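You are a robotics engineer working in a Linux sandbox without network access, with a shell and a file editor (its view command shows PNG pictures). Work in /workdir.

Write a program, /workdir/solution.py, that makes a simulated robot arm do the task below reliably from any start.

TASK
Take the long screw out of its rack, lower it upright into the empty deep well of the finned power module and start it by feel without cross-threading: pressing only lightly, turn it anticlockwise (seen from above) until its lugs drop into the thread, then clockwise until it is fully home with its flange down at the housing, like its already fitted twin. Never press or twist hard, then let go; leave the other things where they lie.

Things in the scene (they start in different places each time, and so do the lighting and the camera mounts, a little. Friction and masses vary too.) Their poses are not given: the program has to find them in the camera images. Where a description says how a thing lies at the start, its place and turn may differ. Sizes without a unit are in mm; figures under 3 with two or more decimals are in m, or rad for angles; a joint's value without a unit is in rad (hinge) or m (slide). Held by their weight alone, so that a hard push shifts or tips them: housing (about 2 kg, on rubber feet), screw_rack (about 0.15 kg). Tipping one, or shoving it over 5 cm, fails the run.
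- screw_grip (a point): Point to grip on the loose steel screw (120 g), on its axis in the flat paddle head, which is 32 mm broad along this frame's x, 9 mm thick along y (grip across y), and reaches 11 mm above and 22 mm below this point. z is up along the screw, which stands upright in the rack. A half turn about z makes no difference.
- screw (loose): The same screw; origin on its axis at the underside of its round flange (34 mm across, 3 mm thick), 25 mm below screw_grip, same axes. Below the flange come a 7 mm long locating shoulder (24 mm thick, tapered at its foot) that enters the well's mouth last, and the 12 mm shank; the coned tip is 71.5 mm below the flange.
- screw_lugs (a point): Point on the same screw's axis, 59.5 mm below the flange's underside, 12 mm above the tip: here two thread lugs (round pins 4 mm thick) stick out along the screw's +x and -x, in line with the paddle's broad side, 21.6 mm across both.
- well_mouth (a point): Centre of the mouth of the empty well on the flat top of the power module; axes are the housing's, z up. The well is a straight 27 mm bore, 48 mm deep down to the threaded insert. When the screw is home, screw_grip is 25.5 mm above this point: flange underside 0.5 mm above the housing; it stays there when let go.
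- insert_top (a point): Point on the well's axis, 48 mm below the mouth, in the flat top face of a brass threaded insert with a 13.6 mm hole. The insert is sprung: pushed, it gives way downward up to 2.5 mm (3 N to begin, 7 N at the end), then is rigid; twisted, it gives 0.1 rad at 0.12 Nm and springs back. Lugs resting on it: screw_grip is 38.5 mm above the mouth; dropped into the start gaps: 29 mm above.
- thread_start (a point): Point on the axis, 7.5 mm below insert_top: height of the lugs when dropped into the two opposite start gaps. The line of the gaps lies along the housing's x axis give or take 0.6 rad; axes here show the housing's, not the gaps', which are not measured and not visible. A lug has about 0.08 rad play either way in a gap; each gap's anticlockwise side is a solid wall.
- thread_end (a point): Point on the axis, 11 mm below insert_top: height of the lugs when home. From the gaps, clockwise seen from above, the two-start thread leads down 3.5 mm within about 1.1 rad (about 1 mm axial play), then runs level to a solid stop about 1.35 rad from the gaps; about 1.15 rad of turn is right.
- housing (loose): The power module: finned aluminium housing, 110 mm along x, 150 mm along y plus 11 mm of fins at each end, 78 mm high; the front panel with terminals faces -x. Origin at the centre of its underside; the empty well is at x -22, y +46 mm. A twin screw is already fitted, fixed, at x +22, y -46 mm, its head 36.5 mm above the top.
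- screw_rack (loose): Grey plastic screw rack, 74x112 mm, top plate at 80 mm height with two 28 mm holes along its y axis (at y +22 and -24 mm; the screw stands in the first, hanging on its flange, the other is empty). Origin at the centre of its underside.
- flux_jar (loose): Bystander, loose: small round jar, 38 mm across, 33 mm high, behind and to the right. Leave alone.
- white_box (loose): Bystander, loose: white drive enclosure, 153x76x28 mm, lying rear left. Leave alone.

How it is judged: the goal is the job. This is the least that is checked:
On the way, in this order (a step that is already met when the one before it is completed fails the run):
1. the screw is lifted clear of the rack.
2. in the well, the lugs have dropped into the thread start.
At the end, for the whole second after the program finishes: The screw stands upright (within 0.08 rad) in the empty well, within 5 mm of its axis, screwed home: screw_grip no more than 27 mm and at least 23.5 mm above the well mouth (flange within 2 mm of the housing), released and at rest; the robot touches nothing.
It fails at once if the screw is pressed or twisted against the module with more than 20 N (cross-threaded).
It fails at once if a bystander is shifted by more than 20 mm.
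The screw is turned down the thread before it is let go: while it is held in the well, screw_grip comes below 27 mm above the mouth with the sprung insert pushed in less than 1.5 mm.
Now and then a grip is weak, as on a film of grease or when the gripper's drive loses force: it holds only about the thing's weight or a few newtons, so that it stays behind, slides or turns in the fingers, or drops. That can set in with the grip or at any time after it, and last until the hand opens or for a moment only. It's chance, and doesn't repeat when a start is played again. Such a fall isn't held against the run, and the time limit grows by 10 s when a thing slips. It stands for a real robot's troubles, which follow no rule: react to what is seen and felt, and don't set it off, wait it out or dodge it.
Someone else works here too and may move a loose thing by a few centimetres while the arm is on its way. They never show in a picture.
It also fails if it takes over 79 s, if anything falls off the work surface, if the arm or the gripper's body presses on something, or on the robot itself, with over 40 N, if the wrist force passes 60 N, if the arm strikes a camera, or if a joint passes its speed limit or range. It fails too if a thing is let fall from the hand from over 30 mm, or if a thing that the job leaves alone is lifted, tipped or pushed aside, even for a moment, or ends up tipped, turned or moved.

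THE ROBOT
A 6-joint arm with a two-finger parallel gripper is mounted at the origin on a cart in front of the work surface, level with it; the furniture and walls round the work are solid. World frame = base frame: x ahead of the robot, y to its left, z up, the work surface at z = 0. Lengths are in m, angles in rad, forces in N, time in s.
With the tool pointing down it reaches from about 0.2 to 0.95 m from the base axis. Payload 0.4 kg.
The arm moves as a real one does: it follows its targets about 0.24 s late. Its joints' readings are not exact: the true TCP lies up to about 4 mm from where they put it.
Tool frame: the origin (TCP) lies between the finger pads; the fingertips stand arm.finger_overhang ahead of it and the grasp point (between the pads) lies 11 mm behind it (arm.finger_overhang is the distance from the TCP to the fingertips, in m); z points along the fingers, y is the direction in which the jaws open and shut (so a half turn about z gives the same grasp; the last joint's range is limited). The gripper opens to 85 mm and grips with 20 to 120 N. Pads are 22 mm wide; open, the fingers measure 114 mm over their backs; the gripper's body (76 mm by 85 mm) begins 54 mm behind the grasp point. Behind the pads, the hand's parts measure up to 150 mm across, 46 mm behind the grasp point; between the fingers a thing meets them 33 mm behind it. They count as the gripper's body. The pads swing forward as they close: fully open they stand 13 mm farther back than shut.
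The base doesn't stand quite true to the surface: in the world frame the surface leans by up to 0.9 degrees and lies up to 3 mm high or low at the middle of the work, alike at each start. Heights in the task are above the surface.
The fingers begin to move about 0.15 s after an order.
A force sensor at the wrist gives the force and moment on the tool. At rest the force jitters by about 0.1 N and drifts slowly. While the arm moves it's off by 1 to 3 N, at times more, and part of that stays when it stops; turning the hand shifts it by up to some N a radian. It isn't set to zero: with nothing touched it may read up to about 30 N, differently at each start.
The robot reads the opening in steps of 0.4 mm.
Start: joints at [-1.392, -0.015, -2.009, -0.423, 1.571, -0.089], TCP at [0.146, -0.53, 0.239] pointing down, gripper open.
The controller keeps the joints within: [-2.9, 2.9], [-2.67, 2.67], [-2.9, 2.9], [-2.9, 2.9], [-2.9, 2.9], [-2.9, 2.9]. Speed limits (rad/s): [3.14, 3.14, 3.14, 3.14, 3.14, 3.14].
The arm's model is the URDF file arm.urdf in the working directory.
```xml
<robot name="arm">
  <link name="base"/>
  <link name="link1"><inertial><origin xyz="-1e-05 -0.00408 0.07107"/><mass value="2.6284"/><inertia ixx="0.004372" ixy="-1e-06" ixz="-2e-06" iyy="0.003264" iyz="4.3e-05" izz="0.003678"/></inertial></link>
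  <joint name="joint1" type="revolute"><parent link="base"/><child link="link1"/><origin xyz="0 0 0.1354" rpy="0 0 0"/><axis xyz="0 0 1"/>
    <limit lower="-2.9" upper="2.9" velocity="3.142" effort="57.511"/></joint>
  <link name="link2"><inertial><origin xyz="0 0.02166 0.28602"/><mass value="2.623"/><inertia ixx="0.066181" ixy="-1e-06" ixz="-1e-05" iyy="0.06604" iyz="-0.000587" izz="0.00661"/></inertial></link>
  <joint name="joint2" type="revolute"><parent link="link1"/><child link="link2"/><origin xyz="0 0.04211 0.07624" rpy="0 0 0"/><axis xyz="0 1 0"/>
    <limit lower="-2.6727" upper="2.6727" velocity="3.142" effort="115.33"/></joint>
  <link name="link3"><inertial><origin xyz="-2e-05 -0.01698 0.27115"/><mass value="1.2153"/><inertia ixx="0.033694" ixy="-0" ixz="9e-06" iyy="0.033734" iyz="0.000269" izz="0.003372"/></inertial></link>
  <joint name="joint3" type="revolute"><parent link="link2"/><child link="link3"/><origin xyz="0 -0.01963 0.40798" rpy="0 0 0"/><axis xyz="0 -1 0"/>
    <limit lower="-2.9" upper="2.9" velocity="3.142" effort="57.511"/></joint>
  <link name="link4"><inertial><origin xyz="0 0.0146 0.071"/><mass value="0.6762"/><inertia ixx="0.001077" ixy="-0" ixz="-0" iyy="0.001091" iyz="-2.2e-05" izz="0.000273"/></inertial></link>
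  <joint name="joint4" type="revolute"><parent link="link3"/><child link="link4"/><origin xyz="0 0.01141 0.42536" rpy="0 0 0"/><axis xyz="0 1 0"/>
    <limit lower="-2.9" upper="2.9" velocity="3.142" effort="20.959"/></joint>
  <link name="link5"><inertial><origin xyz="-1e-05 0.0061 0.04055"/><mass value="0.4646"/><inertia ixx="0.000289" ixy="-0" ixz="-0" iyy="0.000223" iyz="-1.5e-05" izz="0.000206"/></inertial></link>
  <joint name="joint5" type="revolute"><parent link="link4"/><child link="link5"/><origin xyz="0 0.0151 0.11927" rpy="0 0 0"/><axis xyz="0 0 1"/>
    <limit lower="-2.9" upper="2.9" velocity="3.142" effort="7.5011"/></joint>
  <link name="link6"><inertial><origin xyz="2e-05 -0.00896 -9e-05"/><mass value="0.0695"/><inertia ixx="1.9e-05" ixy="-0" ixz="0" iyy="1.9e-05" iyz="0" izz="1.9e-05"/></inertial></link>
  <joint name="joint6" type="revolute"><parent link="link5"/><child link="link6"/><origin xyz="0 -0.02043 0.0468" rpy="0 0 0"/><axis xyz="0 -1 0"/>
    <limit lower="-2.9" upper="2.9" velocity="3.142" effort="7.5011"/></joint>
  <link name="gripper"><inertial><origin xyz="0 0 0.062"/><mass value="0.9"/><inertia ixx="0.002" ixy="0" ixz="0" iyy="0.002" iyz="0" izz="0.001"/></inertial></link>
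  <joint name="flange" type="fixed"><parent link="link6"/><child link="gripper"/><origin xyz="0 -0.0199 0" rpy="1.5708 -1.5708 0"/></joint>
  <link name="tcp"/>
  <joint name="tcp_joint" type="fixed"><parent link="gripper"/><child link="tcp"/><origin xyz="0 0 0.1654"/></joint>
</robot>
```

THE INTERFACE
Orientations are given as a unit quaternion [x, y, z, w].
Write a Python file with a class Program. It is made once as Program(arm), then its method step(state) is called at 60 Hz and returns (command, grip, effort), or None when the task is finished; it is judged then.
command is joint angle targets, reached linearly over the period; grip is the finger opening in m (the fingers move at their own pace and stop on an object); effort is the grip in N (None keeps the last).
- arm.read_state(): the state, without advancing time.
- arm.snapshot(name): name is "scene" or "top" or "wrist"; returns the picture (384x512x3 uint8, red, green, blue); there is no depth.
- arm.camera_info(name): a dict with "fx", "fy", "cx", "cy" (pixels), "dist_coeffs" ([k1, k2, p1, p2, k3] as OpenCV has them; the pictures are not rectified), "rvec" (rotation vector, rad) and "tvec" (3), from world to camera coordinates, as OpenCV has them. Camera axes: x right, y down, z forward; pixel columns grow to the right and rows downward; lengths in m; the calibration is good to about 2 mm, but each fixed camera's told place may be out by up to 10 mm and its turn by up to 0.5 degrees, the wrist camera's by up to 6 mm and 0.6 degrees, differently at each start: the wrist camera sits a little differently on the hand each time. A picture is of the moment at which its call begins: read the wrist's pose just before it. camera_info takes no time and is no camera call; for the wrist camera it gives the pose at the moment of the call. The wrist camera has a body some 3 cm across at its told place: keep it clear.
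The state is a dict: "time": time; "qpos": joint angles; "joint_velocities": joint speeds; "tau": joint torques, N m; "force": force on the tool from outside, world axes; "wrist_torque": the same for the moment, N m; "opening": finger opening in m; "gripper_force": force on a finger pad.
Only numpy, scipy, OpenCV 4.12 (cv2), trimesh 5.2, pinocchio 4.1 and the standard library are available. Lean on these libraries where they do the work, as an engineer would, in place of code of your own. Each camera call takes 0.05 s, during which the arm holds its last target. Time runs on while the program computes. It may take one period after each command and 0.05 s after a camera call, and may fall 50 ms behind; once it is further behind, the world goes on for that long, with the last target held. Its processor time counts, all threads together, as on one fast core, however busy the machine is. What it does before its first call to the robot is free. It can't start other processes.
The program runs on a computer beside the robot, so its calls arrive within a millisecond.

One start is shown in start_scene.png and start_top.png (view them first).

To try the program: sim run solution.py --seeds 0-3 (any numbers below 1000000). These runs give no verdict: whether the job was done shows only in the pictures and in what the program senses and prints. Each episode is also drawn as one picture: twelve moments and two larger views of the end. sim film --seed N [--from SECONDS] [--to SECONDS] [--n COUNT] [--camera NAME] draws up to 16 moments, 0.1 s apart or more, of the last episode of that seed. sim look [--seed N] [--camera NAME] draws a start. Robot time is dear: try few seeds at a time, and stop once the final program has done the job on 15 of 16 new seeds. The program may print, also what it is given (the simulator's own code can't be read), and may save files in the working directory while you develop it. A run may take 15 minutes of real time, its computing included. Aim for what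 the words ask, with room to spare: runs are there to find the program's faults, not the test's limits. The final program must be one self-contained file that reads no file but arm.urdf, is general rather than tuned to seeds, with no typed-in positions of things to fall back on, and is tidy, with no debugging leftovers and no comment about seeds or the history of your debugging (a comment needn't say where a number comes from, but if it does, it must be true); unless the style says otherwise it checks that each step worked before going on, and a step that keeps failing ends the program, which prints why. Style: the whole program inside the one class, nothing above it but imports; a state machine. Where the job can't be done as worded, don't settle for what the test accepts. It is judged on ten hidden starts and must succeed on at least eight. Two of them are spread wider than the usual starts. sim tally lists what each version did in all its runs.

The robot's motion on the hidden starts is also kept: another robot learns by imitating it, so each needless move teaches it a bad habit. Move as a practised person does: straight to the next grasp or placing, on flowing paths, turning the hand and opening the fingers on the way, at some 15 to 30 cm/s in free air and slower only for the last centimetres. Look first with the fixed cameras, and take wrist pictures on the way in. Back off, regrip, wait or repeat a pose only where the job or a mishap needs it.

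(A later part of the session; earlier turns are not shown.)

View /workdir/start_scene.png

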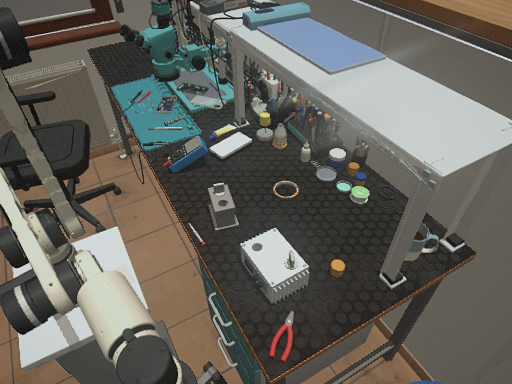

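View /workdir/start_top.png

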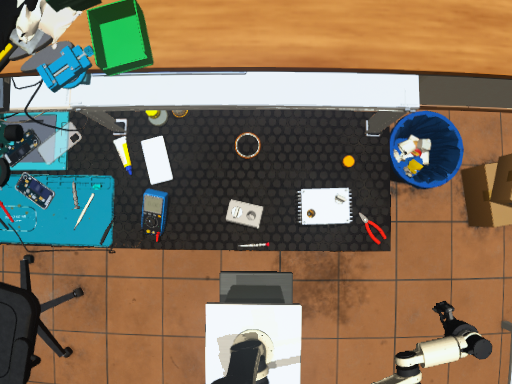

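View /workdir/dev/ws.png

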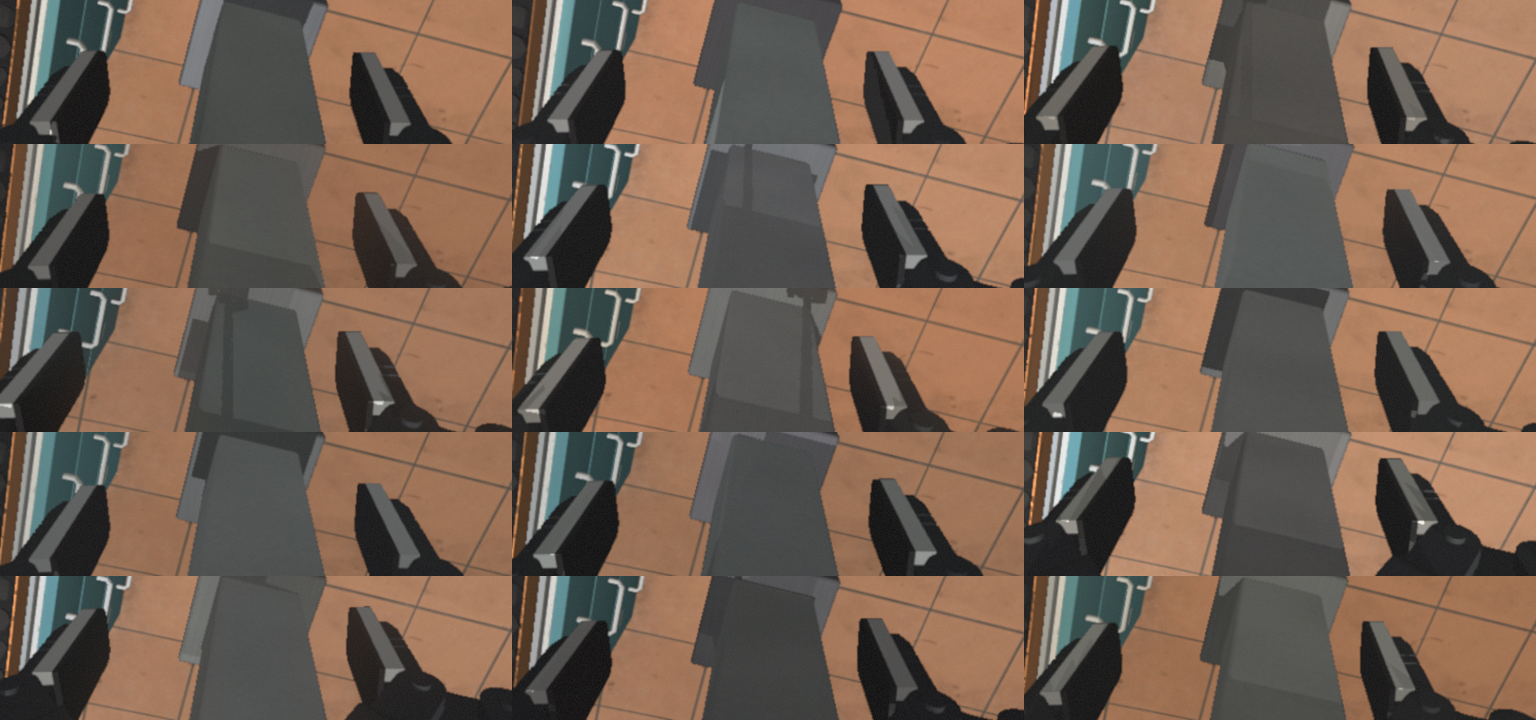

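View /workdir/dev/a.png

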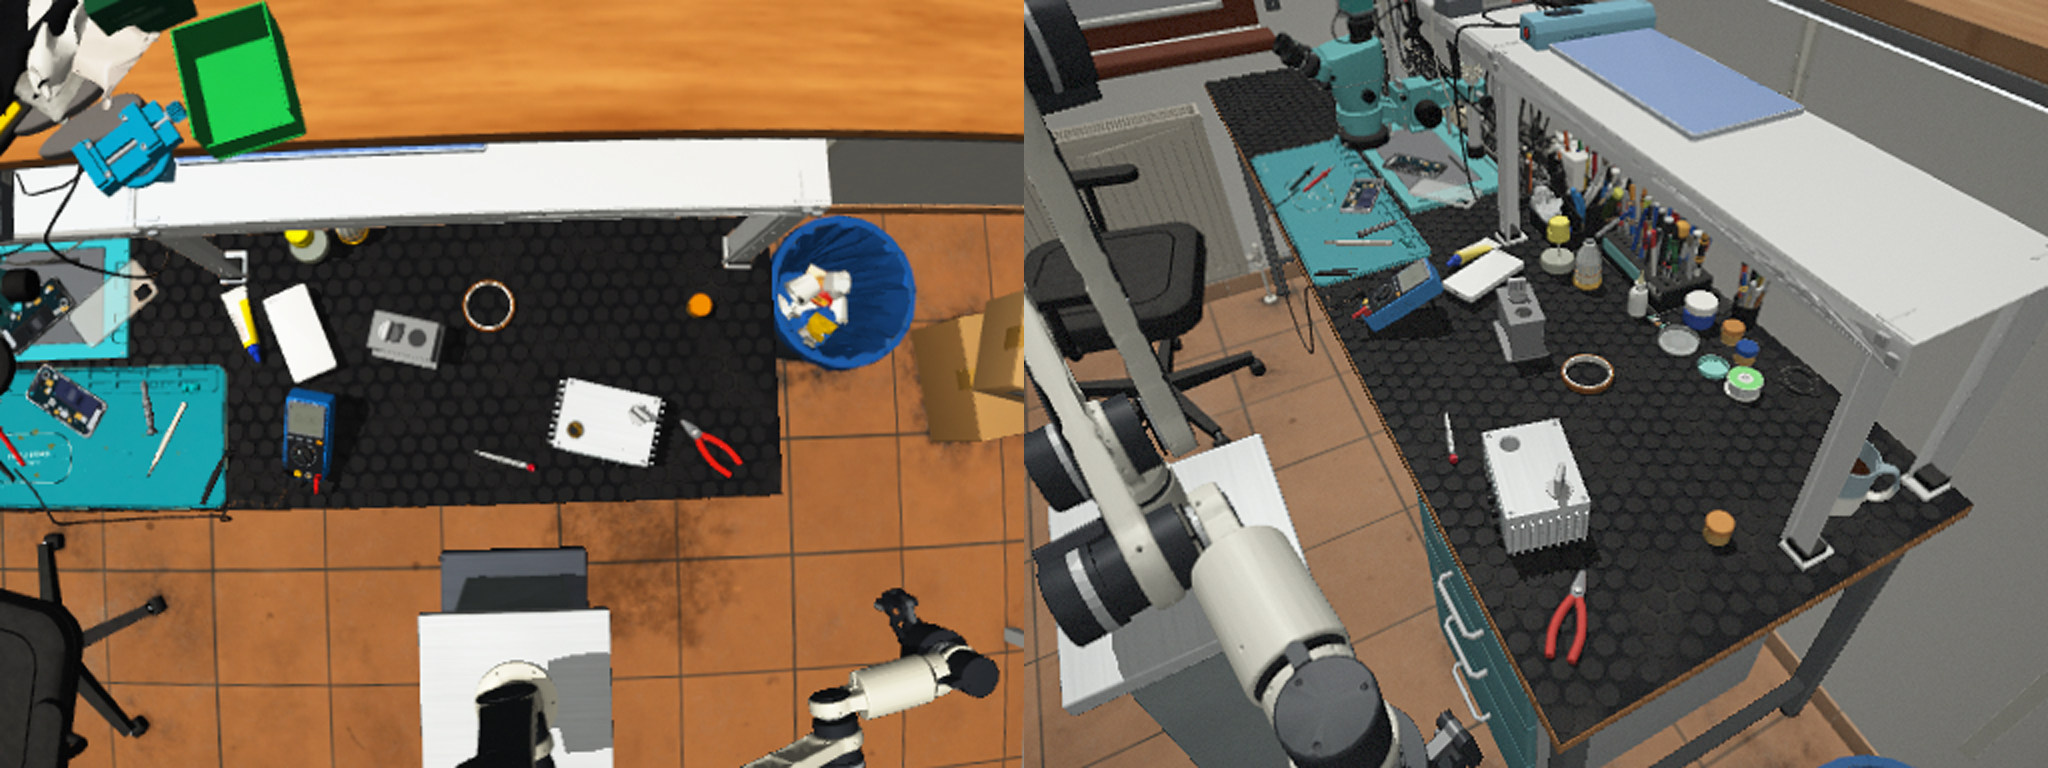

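```bash
cd /workdir; cat > dev/c.py <<'E'
import pickle,glob,cv2,numpy as np
np.set_printoptions(precision=4,suppress=True,linewidth=160)
fs=sorted(glob.glob('dev/start*.pkl'))
D=[pickle.load(open(f,'rb')) for f in fs]
def grid(ims,n):
    ims=list(ims)
    while len(ims)%n: ims.append(np.zeros_like(ims[0]))
    return np.vstack([np.hstack(ims[i:i+n]) for i in range(0,len(ims),n)])
def Km(i): return np.array([[i['fx'],0,i['cx']],[0,i['fy'],i['cy']],[0,0,1]])
def ray(i,uv):
    R=cv2.Rodrigues(i['rvec'])[0];p=cv2.undistortPoints(np.array([[uv]],float),Km(i),i['dist_coeffs'])[0,0]
    d=R.T@np.r_[p,1];return -R.T@i['tvec'],d/np.linalg.norm(d)
def tri(rs):
    A=sum(np.eye(3)-np.outer(d,d) for o,d in rs);b=sum((np.eye(3)-np.outer(d,d))@o for o,d in rs);return np.linalg.solve(A,b)
def onz(i,uv,z):
    o,d=ray(i,uv);return o+d*(z-o[2])/d[2]
E
cat > dev/t.py <<'E'
from c import *
d=D[0]
print(tri([ray(d['top_info'],(415,103.5)),ray(d['scene_info'],(443,172))]))
print(tri([ray(d['top_info'],(375,133)),ray(d['scene_info'],(391,283))]))
for uv in [(490,108*2),(150,232),(490,145)]: print(onz(d['top_info'],np.array(uv)/2,0.39))
for uv in [(780,492),(230,508),(305,440),(300,335)]: print(onz(d['top_info'],np.array(uv)/2,0.))
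out=[]
for d in D:
    i=d['top_info'];xs=np.arange(.75,.25,-.002);ys=np.arange(.45,-.45,-.002)
    X,Y=np.meshgrid(xs,ys,indexing='ij');P=np.stack([X,Y,X*0+.079],-1).reshape(-1,3)
    uv=cv2.projectPoints(P,i['rvec'],i['tvec'],Km(i),i['dist_coeffs'])[0].reshape(X.shape+(2,)).astype('f4')
    im=cv2.remap(d['top'],uv,None,cv2.INTER_CUBIC)[...,::-1].copy()
    for k in range(0,250,50): im[k,::4]=(0,255,0)
    for k in range(25,450,50): im[::4,k]=(0,255,0)
    out.append(im)
cv2.imwrite('dev/a.png',grid(out,4))
E
python dev/t.py
```

View /workdir/dev/a.png

```text
[ 0.7186 -0.4129  0.3843]
[ 0.7215 -0.4161  0.0051]
[0.7185 0.0162 0.39  ]
[0.7166 0.4503 0.39  ]
[0.8105 0.0137 0.39  ]
[ 0.34   -0.4536  0.    ]
[0.3407 0.4761 0.    ]
[0.4525 0.3443 0.    ]
[0.6306 0.3506 0.    ]
```

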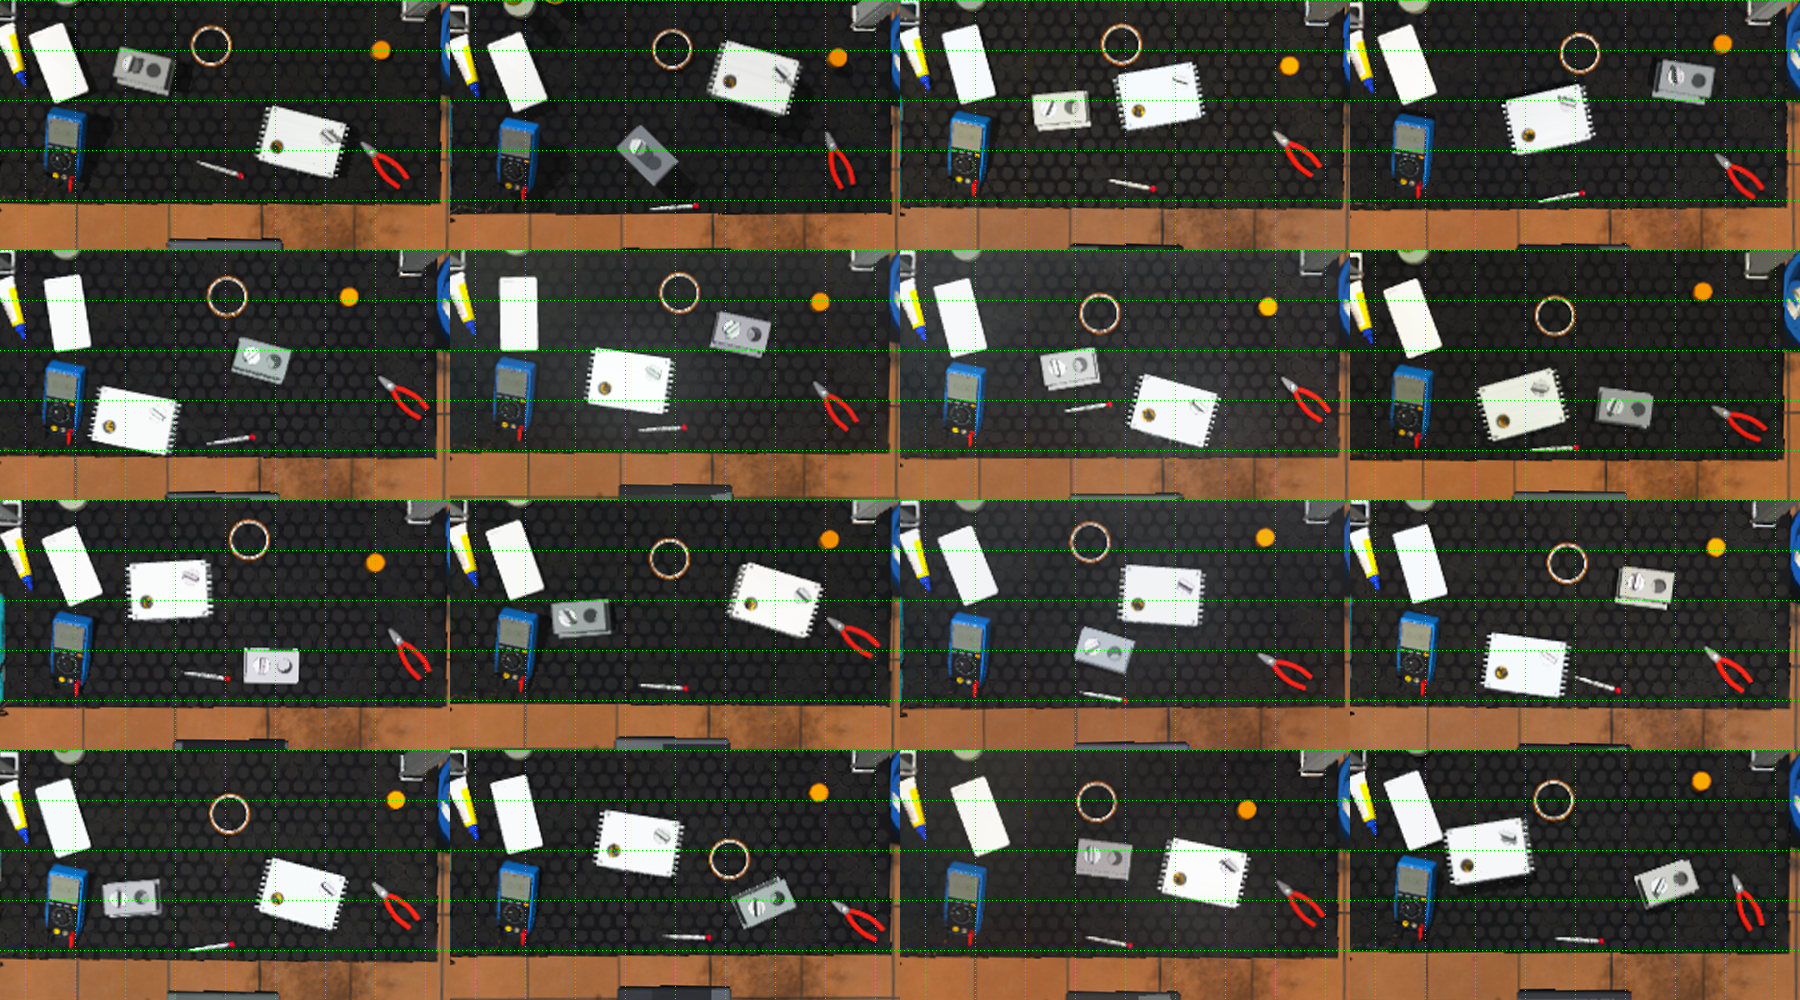

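```bash
cd /workdir; cat > explore.py <<'E'
import numpy as np, cv2, pickle, os, time, pinocchio as pin
class Program:
    def __init__(s, arm):
        s.arm=arm; s.m=pin.buildModelFromUrdf('arm.urdf'); s.d=s.m.createData(); s.f=s.m.getFrameId('tcp')
        s.st=arm.read_state(); s.q=s.st['qpos'].copy(); T=s.fk(s.q); s.p=np.r_[T[:3,3],np.arctan2(T[1,0],T[0,0])]
        s.log=[]; s.pics=[]; s.grip=.085; s.g=s.run()
    def fk(s,q):
        pin.framesForwardKinematics(s.m,s.d,q); return s.d.oMf[s.f].homogeneous.copy()
    def ik(s,p):
        c,n=np.cos(p[3]),np.sin(p[3]); R=np.array([[c,n,0],[n,-c,0],[0,0,-1]]); q=s.q.copy()
        for _ in range(3):
            T=s.fk(q); e=np.r_[p[:3]-T[:3,3],pin.log3(R@T[:3,:3].T)]
            q+=np.linalg.solve(pin.computeFrameJacobian(s.m,s.d,q,s.f,pin.LOCAL_WORLD_ALIGNED),e)
        return q
    def snap(s,tag,n='wrist'):
        st=s.arm.read_state(); i=s.arm.camera_info(n); im=s.arm.snapshot(n); s.pics.append((tag,st,i,im)); return i,im
    def move(s,g,T,tag=None):
        a=s.p.copy(); N=int(T*60)
        for k in range(1,N+1):
            u=k/N; s.p=a+(np.array(g)-a)*(u**3*(10-15*u+6*u*u))
            if tag and k==N//2+10: s.snap(tag)
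            yield
    def wait(s,T):
        for k in range(int(T*60)): yield
    def find(s):
        i,im=s.snap('top','top'); K=np.array([[i['fx'],0,i['cx']],[0,i['fy'],i['cy']],[0,0,1]])
        xs=np.arange(.28,.75,.004);ys=np.arange(-.48,.5,.004)
        X,Y=np.meshgrid(xs,ys);P=np.stack([X,Y,X*0+.079],-1).reshape(-1,3)
        uv=cv2.projectPoints(P,i['rvec'],i['tvec'],K,i['dist_coeffs'])[0].reshape(X.shape+(2,)).astype('f4')
        r=cv2.remap(im,uv,None,cv2.INTER_LINEAR).astype('f4'); lo=r.min(2); M=((lo>85)&(lo>.75*r.max(2))).astype('f4')
        out=[]
        for w,h in ((.11,.16),(.073,.147),(.068,.108)):
            best=(-9,)
            for a in np.arange(-1.57,1.57,.13):
                gx,gy=np.meshgrid(*[np.arange(-30,31)*.004]*2); u=abs(gx*np.cos(a)+gy*np.sin(a))-w/2; v=abs(-gx*np.sin(a)+gy*np.cos(a))-h/2; dd=np.maximum(u,v)
                k=(dd<0)/(dd<0).sum()-.5*((dd>0)&(dd<.012))/((dd>0)&(dd<.012)).sum()
                sc=cv2.filter2D(M,-1,k.astype('f4'),borderType=cv2.BORDER_CONSTANT); j=np.unravel_index(sc.argmax(),sc.shape)
                if sc[j]>best[0]: best=(sc[j],X[j],Y[j],a)
            _,x,y,a=best; M[(abs((X-x)*np.cos(a)+(Y-y)*np.sin(a))<w/2+.004)&(abs(-(X-x)*np.sin(a)+(Y-y)*np.cos(a))<h/2+.004)]=0
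            out.append(best[1:]); print(best)
        return out
    def run(s):
        s.snap('start')
        H,_,R=s.find(); s.HR=(H,R)
        sx,sy=R[0]-.022*np.sin(R[2]),R[1]+.022*np.cos(R[2])
        wx,wy=H[0]-.022*np.cos(H[2])-.046*np.sin(H[2]),H[1]-.022*np.sin(H[2])+.046*np.cos(H[2])
        yield from s.move([min(sx,.54),sy,.22,0],3.); yield from s.wait(.6); s.snap('r1')
        yield from s.move([sx,sy,.165,0],1.,'rm'); yield from s.wait(.6); s.snap('r2')
        yield from s.move([sx,sy,.135,0],.7); yield from s.wait(.6); s.snap('r3')
        s.grip=.04
        yield from s.move([sx,sy,.16,-.7],1.); yield from s.wait(.6); s.snap('r4')
        s.grip=.009
        yield from s.move([wx,wy,.18,H[2]-.7],2.,'hm'); yield from s.wait(.6); s.snap('h1')
        yield from s.move([wx,wy,.14,H[2]-.7],1.); yield from s.wait(.6); s.snap('h2')
        yield from s.move([wx,wy,.14,H[2]+.7],2.5); yield from s.wait(.6); s.snap('h3')
        pickle.dump((s.log,s.pics,s.HR),open('dev/ex_%d.pkl'%os.getpid(),'wb'))
    def step(s,st):
        s.st=st
        try: next(s.g)
        except StopIteration: return None
        s.q=s.ik(s.p); s.log.append((st,s.q.copy(),s.p.copy()))
        return s.q,s.grip,40
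E
sim run explore.py --seeds 0-3; cat > dev/t.py <<'E'
from c import *
ims=[]
for f in sorted(glob.glob('dev/ex_*.pkl')):
    log,pics,HR=pickle.load(open(f,'rb'))
    ims+=[p[3][...,::-1] for p in pics if p[0] in('r1','r3','r4','h1')]
cv2.imwrite('dev/a.png',grid(ims,4))
E
python dev/t.py
```

View /workdir/dev/a.png

```text
seed 0: ran (17.35 s, 0.1 s of it while the program computed)
  peaks (forces smoothed over 0.04 s; joint_speed as a share of its limit): {'wrist_N': 1.78, 'joint_speed': 0.44}
  printed:
    (np.float32(0.82797354), np.float64(0.5520000000000003), np.float64(-0.19999999999999973), np.float64(-0.2699999999999989))
    (np.float32(0.918627), np.float64(0.6320000000000003), np.float64(0.32000000000000073), np.float64(-1.1799999999999997))
    (np.float32(0.84998703), np.float64(0.5120000000000002), np.float64(0.19200000000000061), np.float64(0.12000000000000144))
seed 1: ran (17.34 s, 0.09 s of it while the program computed)
  peaks (forces smoothed over 0.04 s; joint_speed as a share of its limit): {'wrist_N': 0.88, 'joint_speed': 0.37}
  printed:
    (np.float32(0.8829049), np.float64(0.4440000000000002), np.float64(0.10400000000000054), np.float64(0.25000000000000155))
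    (np.float32(0.91661763), np.float64(0.6160000000000003), np.float64(0.32800000000000074), np.float64(-1.1799999999999997))
    (np.float32(0.8783211), np.float64(0.43600000000000017), np.float64(-0.09999999999999964), np.float64(-0.1399999999999988))
seed 2: ran (17.35 s, 0.1 s of it while the program computed)
  peaks (forces smoothed over 0.04 s; joint_speed as a share of its limit): {'wrist_N': 1.51, 'joint_speed': 0.42}; upsets: ['housing was moved 19 mm at 10.3 s']
  printed:
    (np.float32(0.8714), np.float64(0.4680000000000002), np.float64(-0.1519999999999997), np.float64(-0.2699999999999989))
    (np.float32(0.92870444), np.float64(0.6240000000000003), np.float64(0.33200000000000074), np.float64(-1.1799999999999997))
    (np.float32(0.79780966), np.float64(0.6120000000000003), np.float64(0.1680000000000006), np.float64(-0.2699999999999989))
seed 3: ran (17.35 s, 0.1 s of it while the program computed)
  peaks (forces smoothed over 0.04 s; joint_speed as a share of its limit): {'wrist_N': 1.0, 'joint_speed': 0.37}; upsets: ['housing was moved 25 mm at 4.8 s']
  printed:
    (np.float32(0.8348041), np.float64(0.5720000000000003), np.float64(0.11200000000000054), np.float64(0.12000000000000144))
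    (np.float32(0.9272097), np.float64(0.6200000000000003), np.float64(0.3080000000000007), np.float64(-1.1799999999999997))
    (np.float32(0.93744004), np.float64(0.41600000000000015), np.float64(-0.09199999999999964), np.float64(-0.009999999999998677))
seed 0 drawn, picture: /workdir/pics/film_20_0.png
seed 1 drawn, picture: /workdir/pics/film_20_1.png
seed 2 drawn, picture: /workdir/pics/film_20_2.png
seed 3 drawn, picture: /workdir/pics/film_20_3.png
4 run
```

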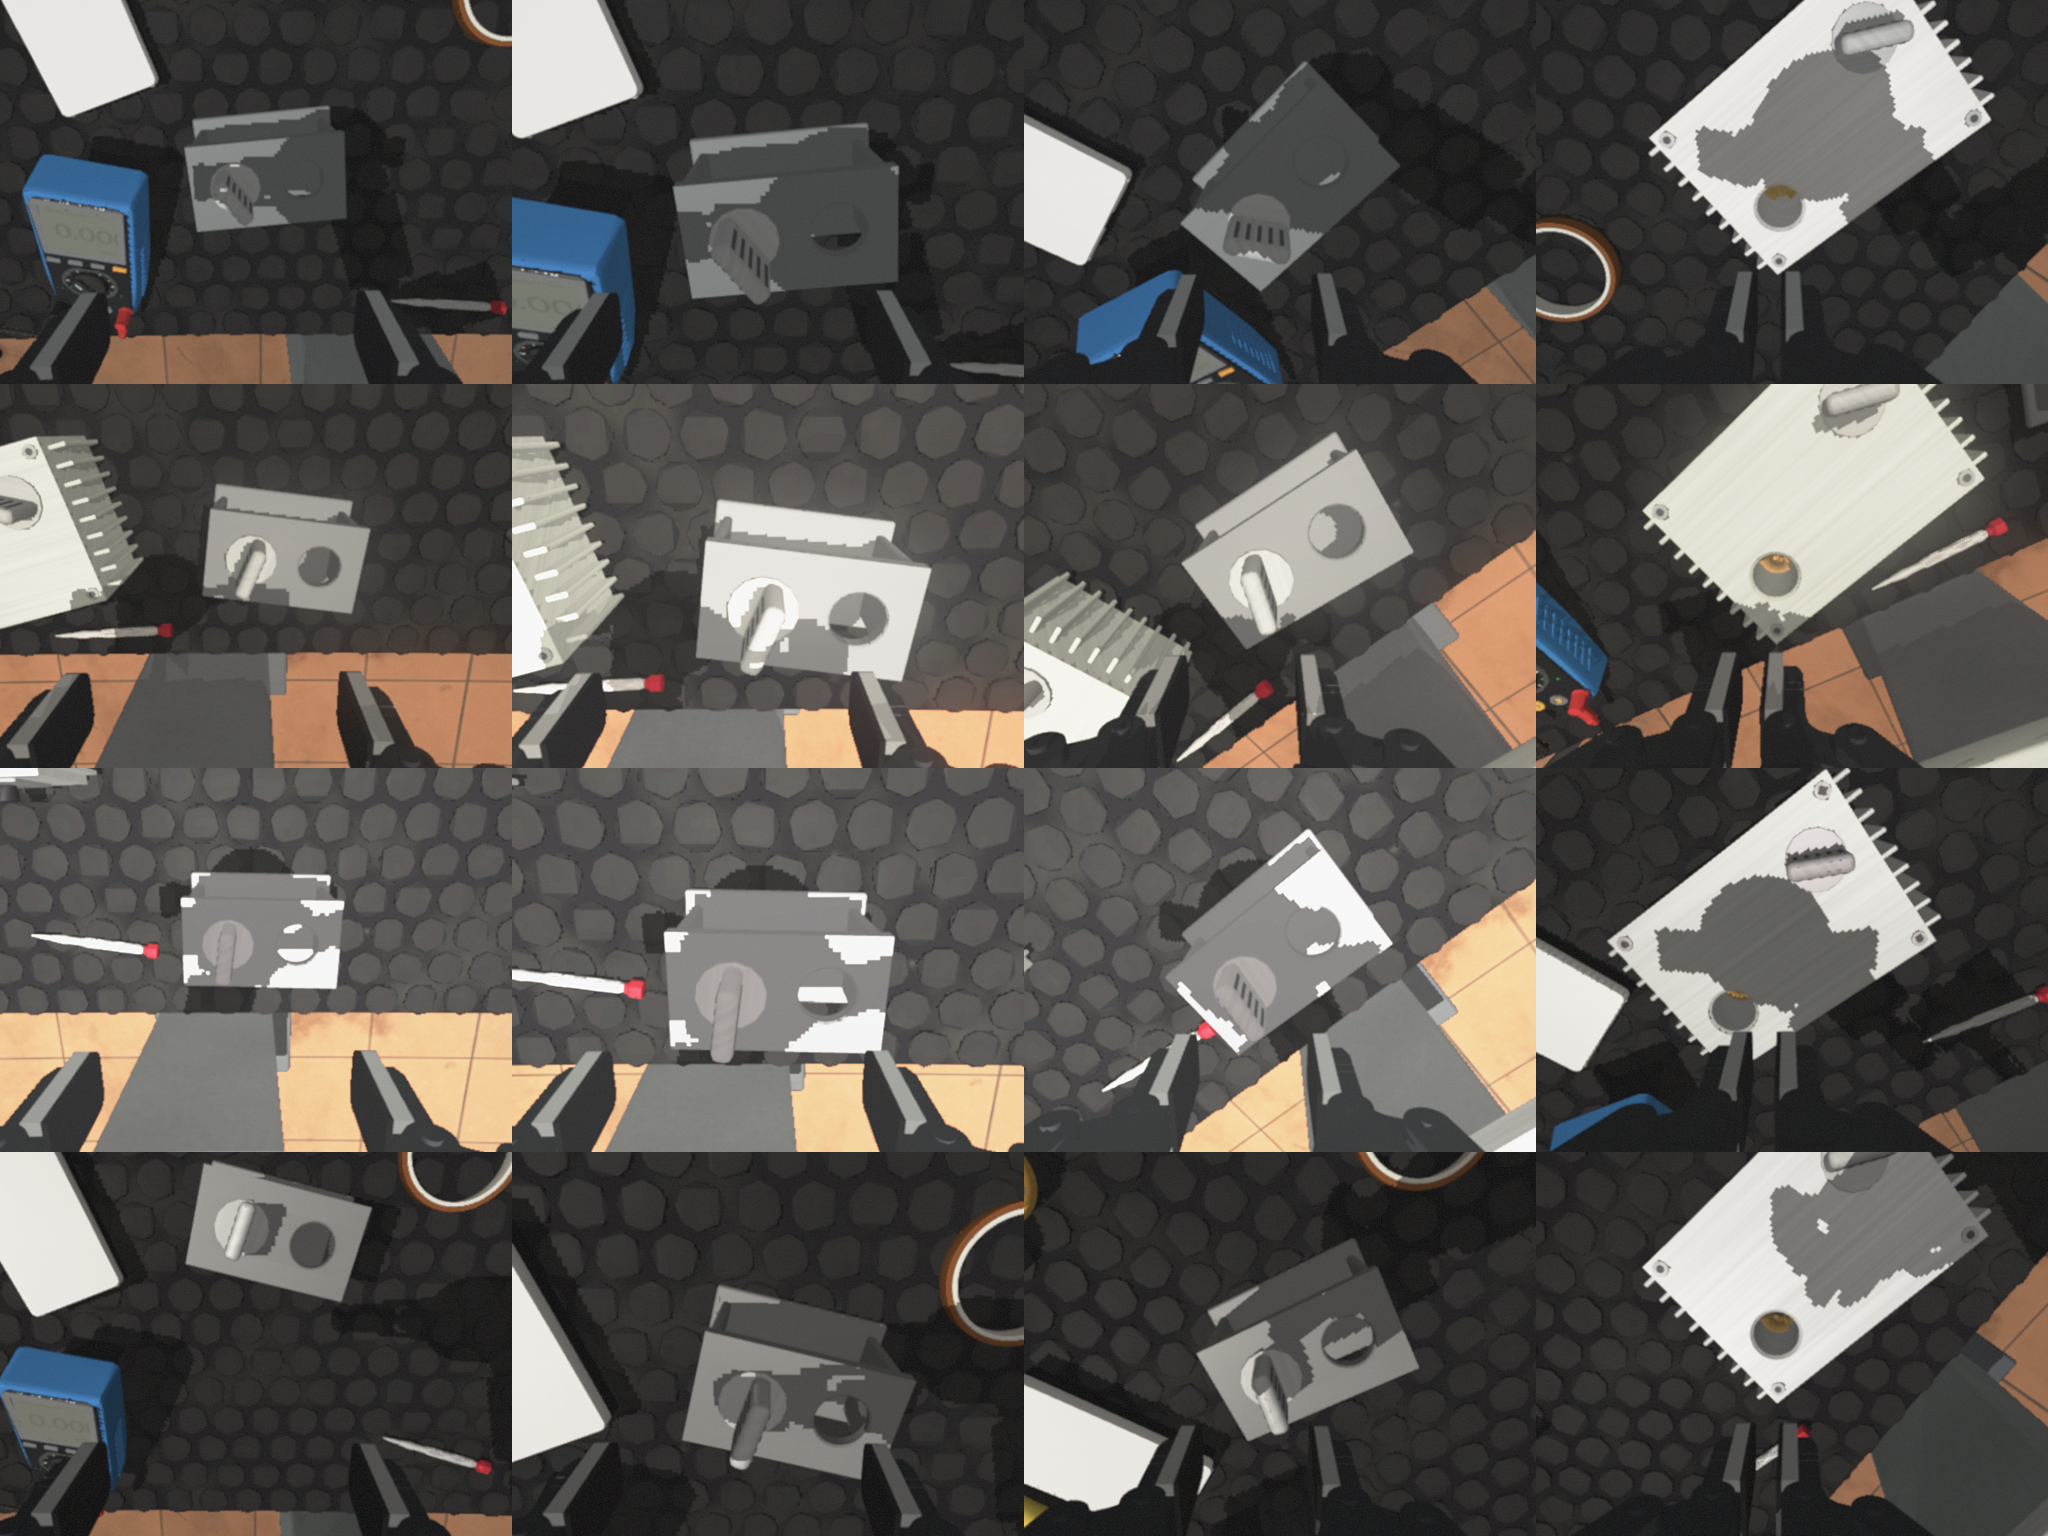

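```bash
cd /workdir; python -c "import matplotlib; print(matplotlib.__version__)"; cat >> dev/c.py <<'E'
def plot(series,fn,W=1500,H=170):
    rows=[]
    for name,t,ys in series:
        im=np.full((H,W,3),255,np.uint8);ys=np.array(ys,float).reshape(len(t),-1);lo,hi=np.nanmin(ys),np.nanmax(ys)+1e-9;t=np.array(t)
        for s in range(int(t[0])+1,int(t[-1])+1):
            x=int((s-t[0])/(t[-1]-t[0])*W);im[:,x]=220;cv2.putText(im,str(s),(x,H-3),0,.35,(0,0,0))
        if lo<0<hi: im[int(H-5-(0-lo)/(hi-lo)*(H-10))]=200
        for k in range(ys.shape[1]):
            cv2.polylines(im,[np.c_[(t-t[0])/(t[-1]-t[0])*W,H-5-(ys[:,k]-lo)/(hi-lo)*(H-10)].astype('i4')],0,[(0,0,255),(0,150,0),(255,0,0),(0,0,0)][k%4])
        cv2.putText(im,'%s [%.4f, %.4f]'%(name,lo,hi),(5,14),0,.5,(0,0,0));im[-1]=0;rows.append(im)
    cv2.imwrite(fn,np.vstack(rows))
import pinocchio as pin
m=pin.buildModelFromUrdf('arm.urdf');da=m.createData()
def fk(q):
    pin.framesForwardKinematics(m,da,q);return da.oMf[m.getFrameId('tcp')].homogeneous.copy()
def camT(i):
    C=np.eye(4);C[:3,:3]=cv2.Rodrigues(i['rvec'])[0];C[:3,3]=i['tvec'];return np.linalg.inv(C)
E
cat > dev/t.py <<'E'
from c import *
ims=[]
for f in sorted(glob.glob('dev/ex_*.pkl')):
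    log,pics,HR=pickle.load(open(f,'rb'))
    ims+=[cv2.resize(p[3][100:340,140:430,::-1],None,fx=2.3,fy=2.3,interpolation=cv2.INTER_CUBIC) for p in pics if p[0] in('r2','r4','h2')]
    print([np.round((np.linalg.inv(fk(p[1]['qpos']))@camT(p[2]))[:3,3],5) for p in pics[2:6]])
cv2.imwrite('dev/a.png',grid(ims,3))
t=np.array([l[0]['time'] for l in log]);q=np.array([l[0]['qpos'] for l in log]);qc=np.array([l[1] for l in log]);P=np.array([fk(x)[:3,3] for x in q]);Pc=np.array([l[2][:3] for l in log])
F=np.array([l[0]['force'] for l in log]);Tq=np.array([l[0]['wrist_torque'] for l in log])
for dl in (.2,.22,.24,.26): print(dl,np.std(q-np.array([np.interp(t-dl,t,qc[:,k]) for k in range(6)]).T,0))
dq=np.array([np.interp(t-.24,t,Pc[:,k]) for k in range(3)]).T
plot([('P',t,P),('err',t,P-dq),('q6',t,np.c_[q[:,5],qc[:,5]]),('F',t,F-F[0]),('T',t,Tq-Tq[0]),('Tz',t,Tq[:,2]-Tq[0,2]),('tau6',t,[l[0]['tau'][5] for l in log]),('open',t,[l[0]['opening'] for l in log])],'dev/b.png')
print(np.diff(t)[np.diff(t)>.02])
E
python dev/t.py
```

View /workdir/dev/a.png

View /workdir/dev/b.png

```text
[array([ 0.0843,  0.0095, -0.1342]), array([ 0.0843,  0.0095, -0.1342]), array([ 0.0843,  0.0095, -0.1342]), array([ 0.0843,  0.0095, -0.1342])]
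[array([ 0.0843,  0.0095, -0.1342]), array([ 0.0843,  0.0095, -0.1342]), array([ 0.0843,  0.0095, -0.1342]), array([ 0.0843,  0.0095, -0.1342])]
[array([ 0.0843,  0.0095, -0.1342]), array([ 0.0843,  0.0095, -0.1342]), array([ 0.0843,  0.0095, -0.1342]), array([ 0.0843,  0.0095, -0.1342])]
[array([ 0.0843,  0.0095, -0.1342]), array([ 0.0843,  0.0095, -0.1342]), array([ 0.0843,  0.0095, -0.1342]), array([ 0.0843,  0.0095, -0.1342])]
0.2 [0.0162 0.0118 0.01   0.0047 0.0017 0.0188]
0.22 [0.0101 0.0083 0.0071 0.0037 0.0017 0.0128]
0.24 [0.0049 0.0058 0.0048 0.003  0.0017 0.0085]
0.26 [0.0055 0.0056 0.0041 0.0029 0.0017 0.0089]
[0.2167 0.0667 0.0667 0.0667 0.0667 0.0667 0.0667 0.0667 0.0667]
Traceback (most recent call last):
  File "<string>", line 1, in <module>
    import matplotlib; print(matplotlib.__version__)
    ^^^^^^^^^^^^^^^^^
ModuleNotFoundError: No module named 'matplotlib'
```

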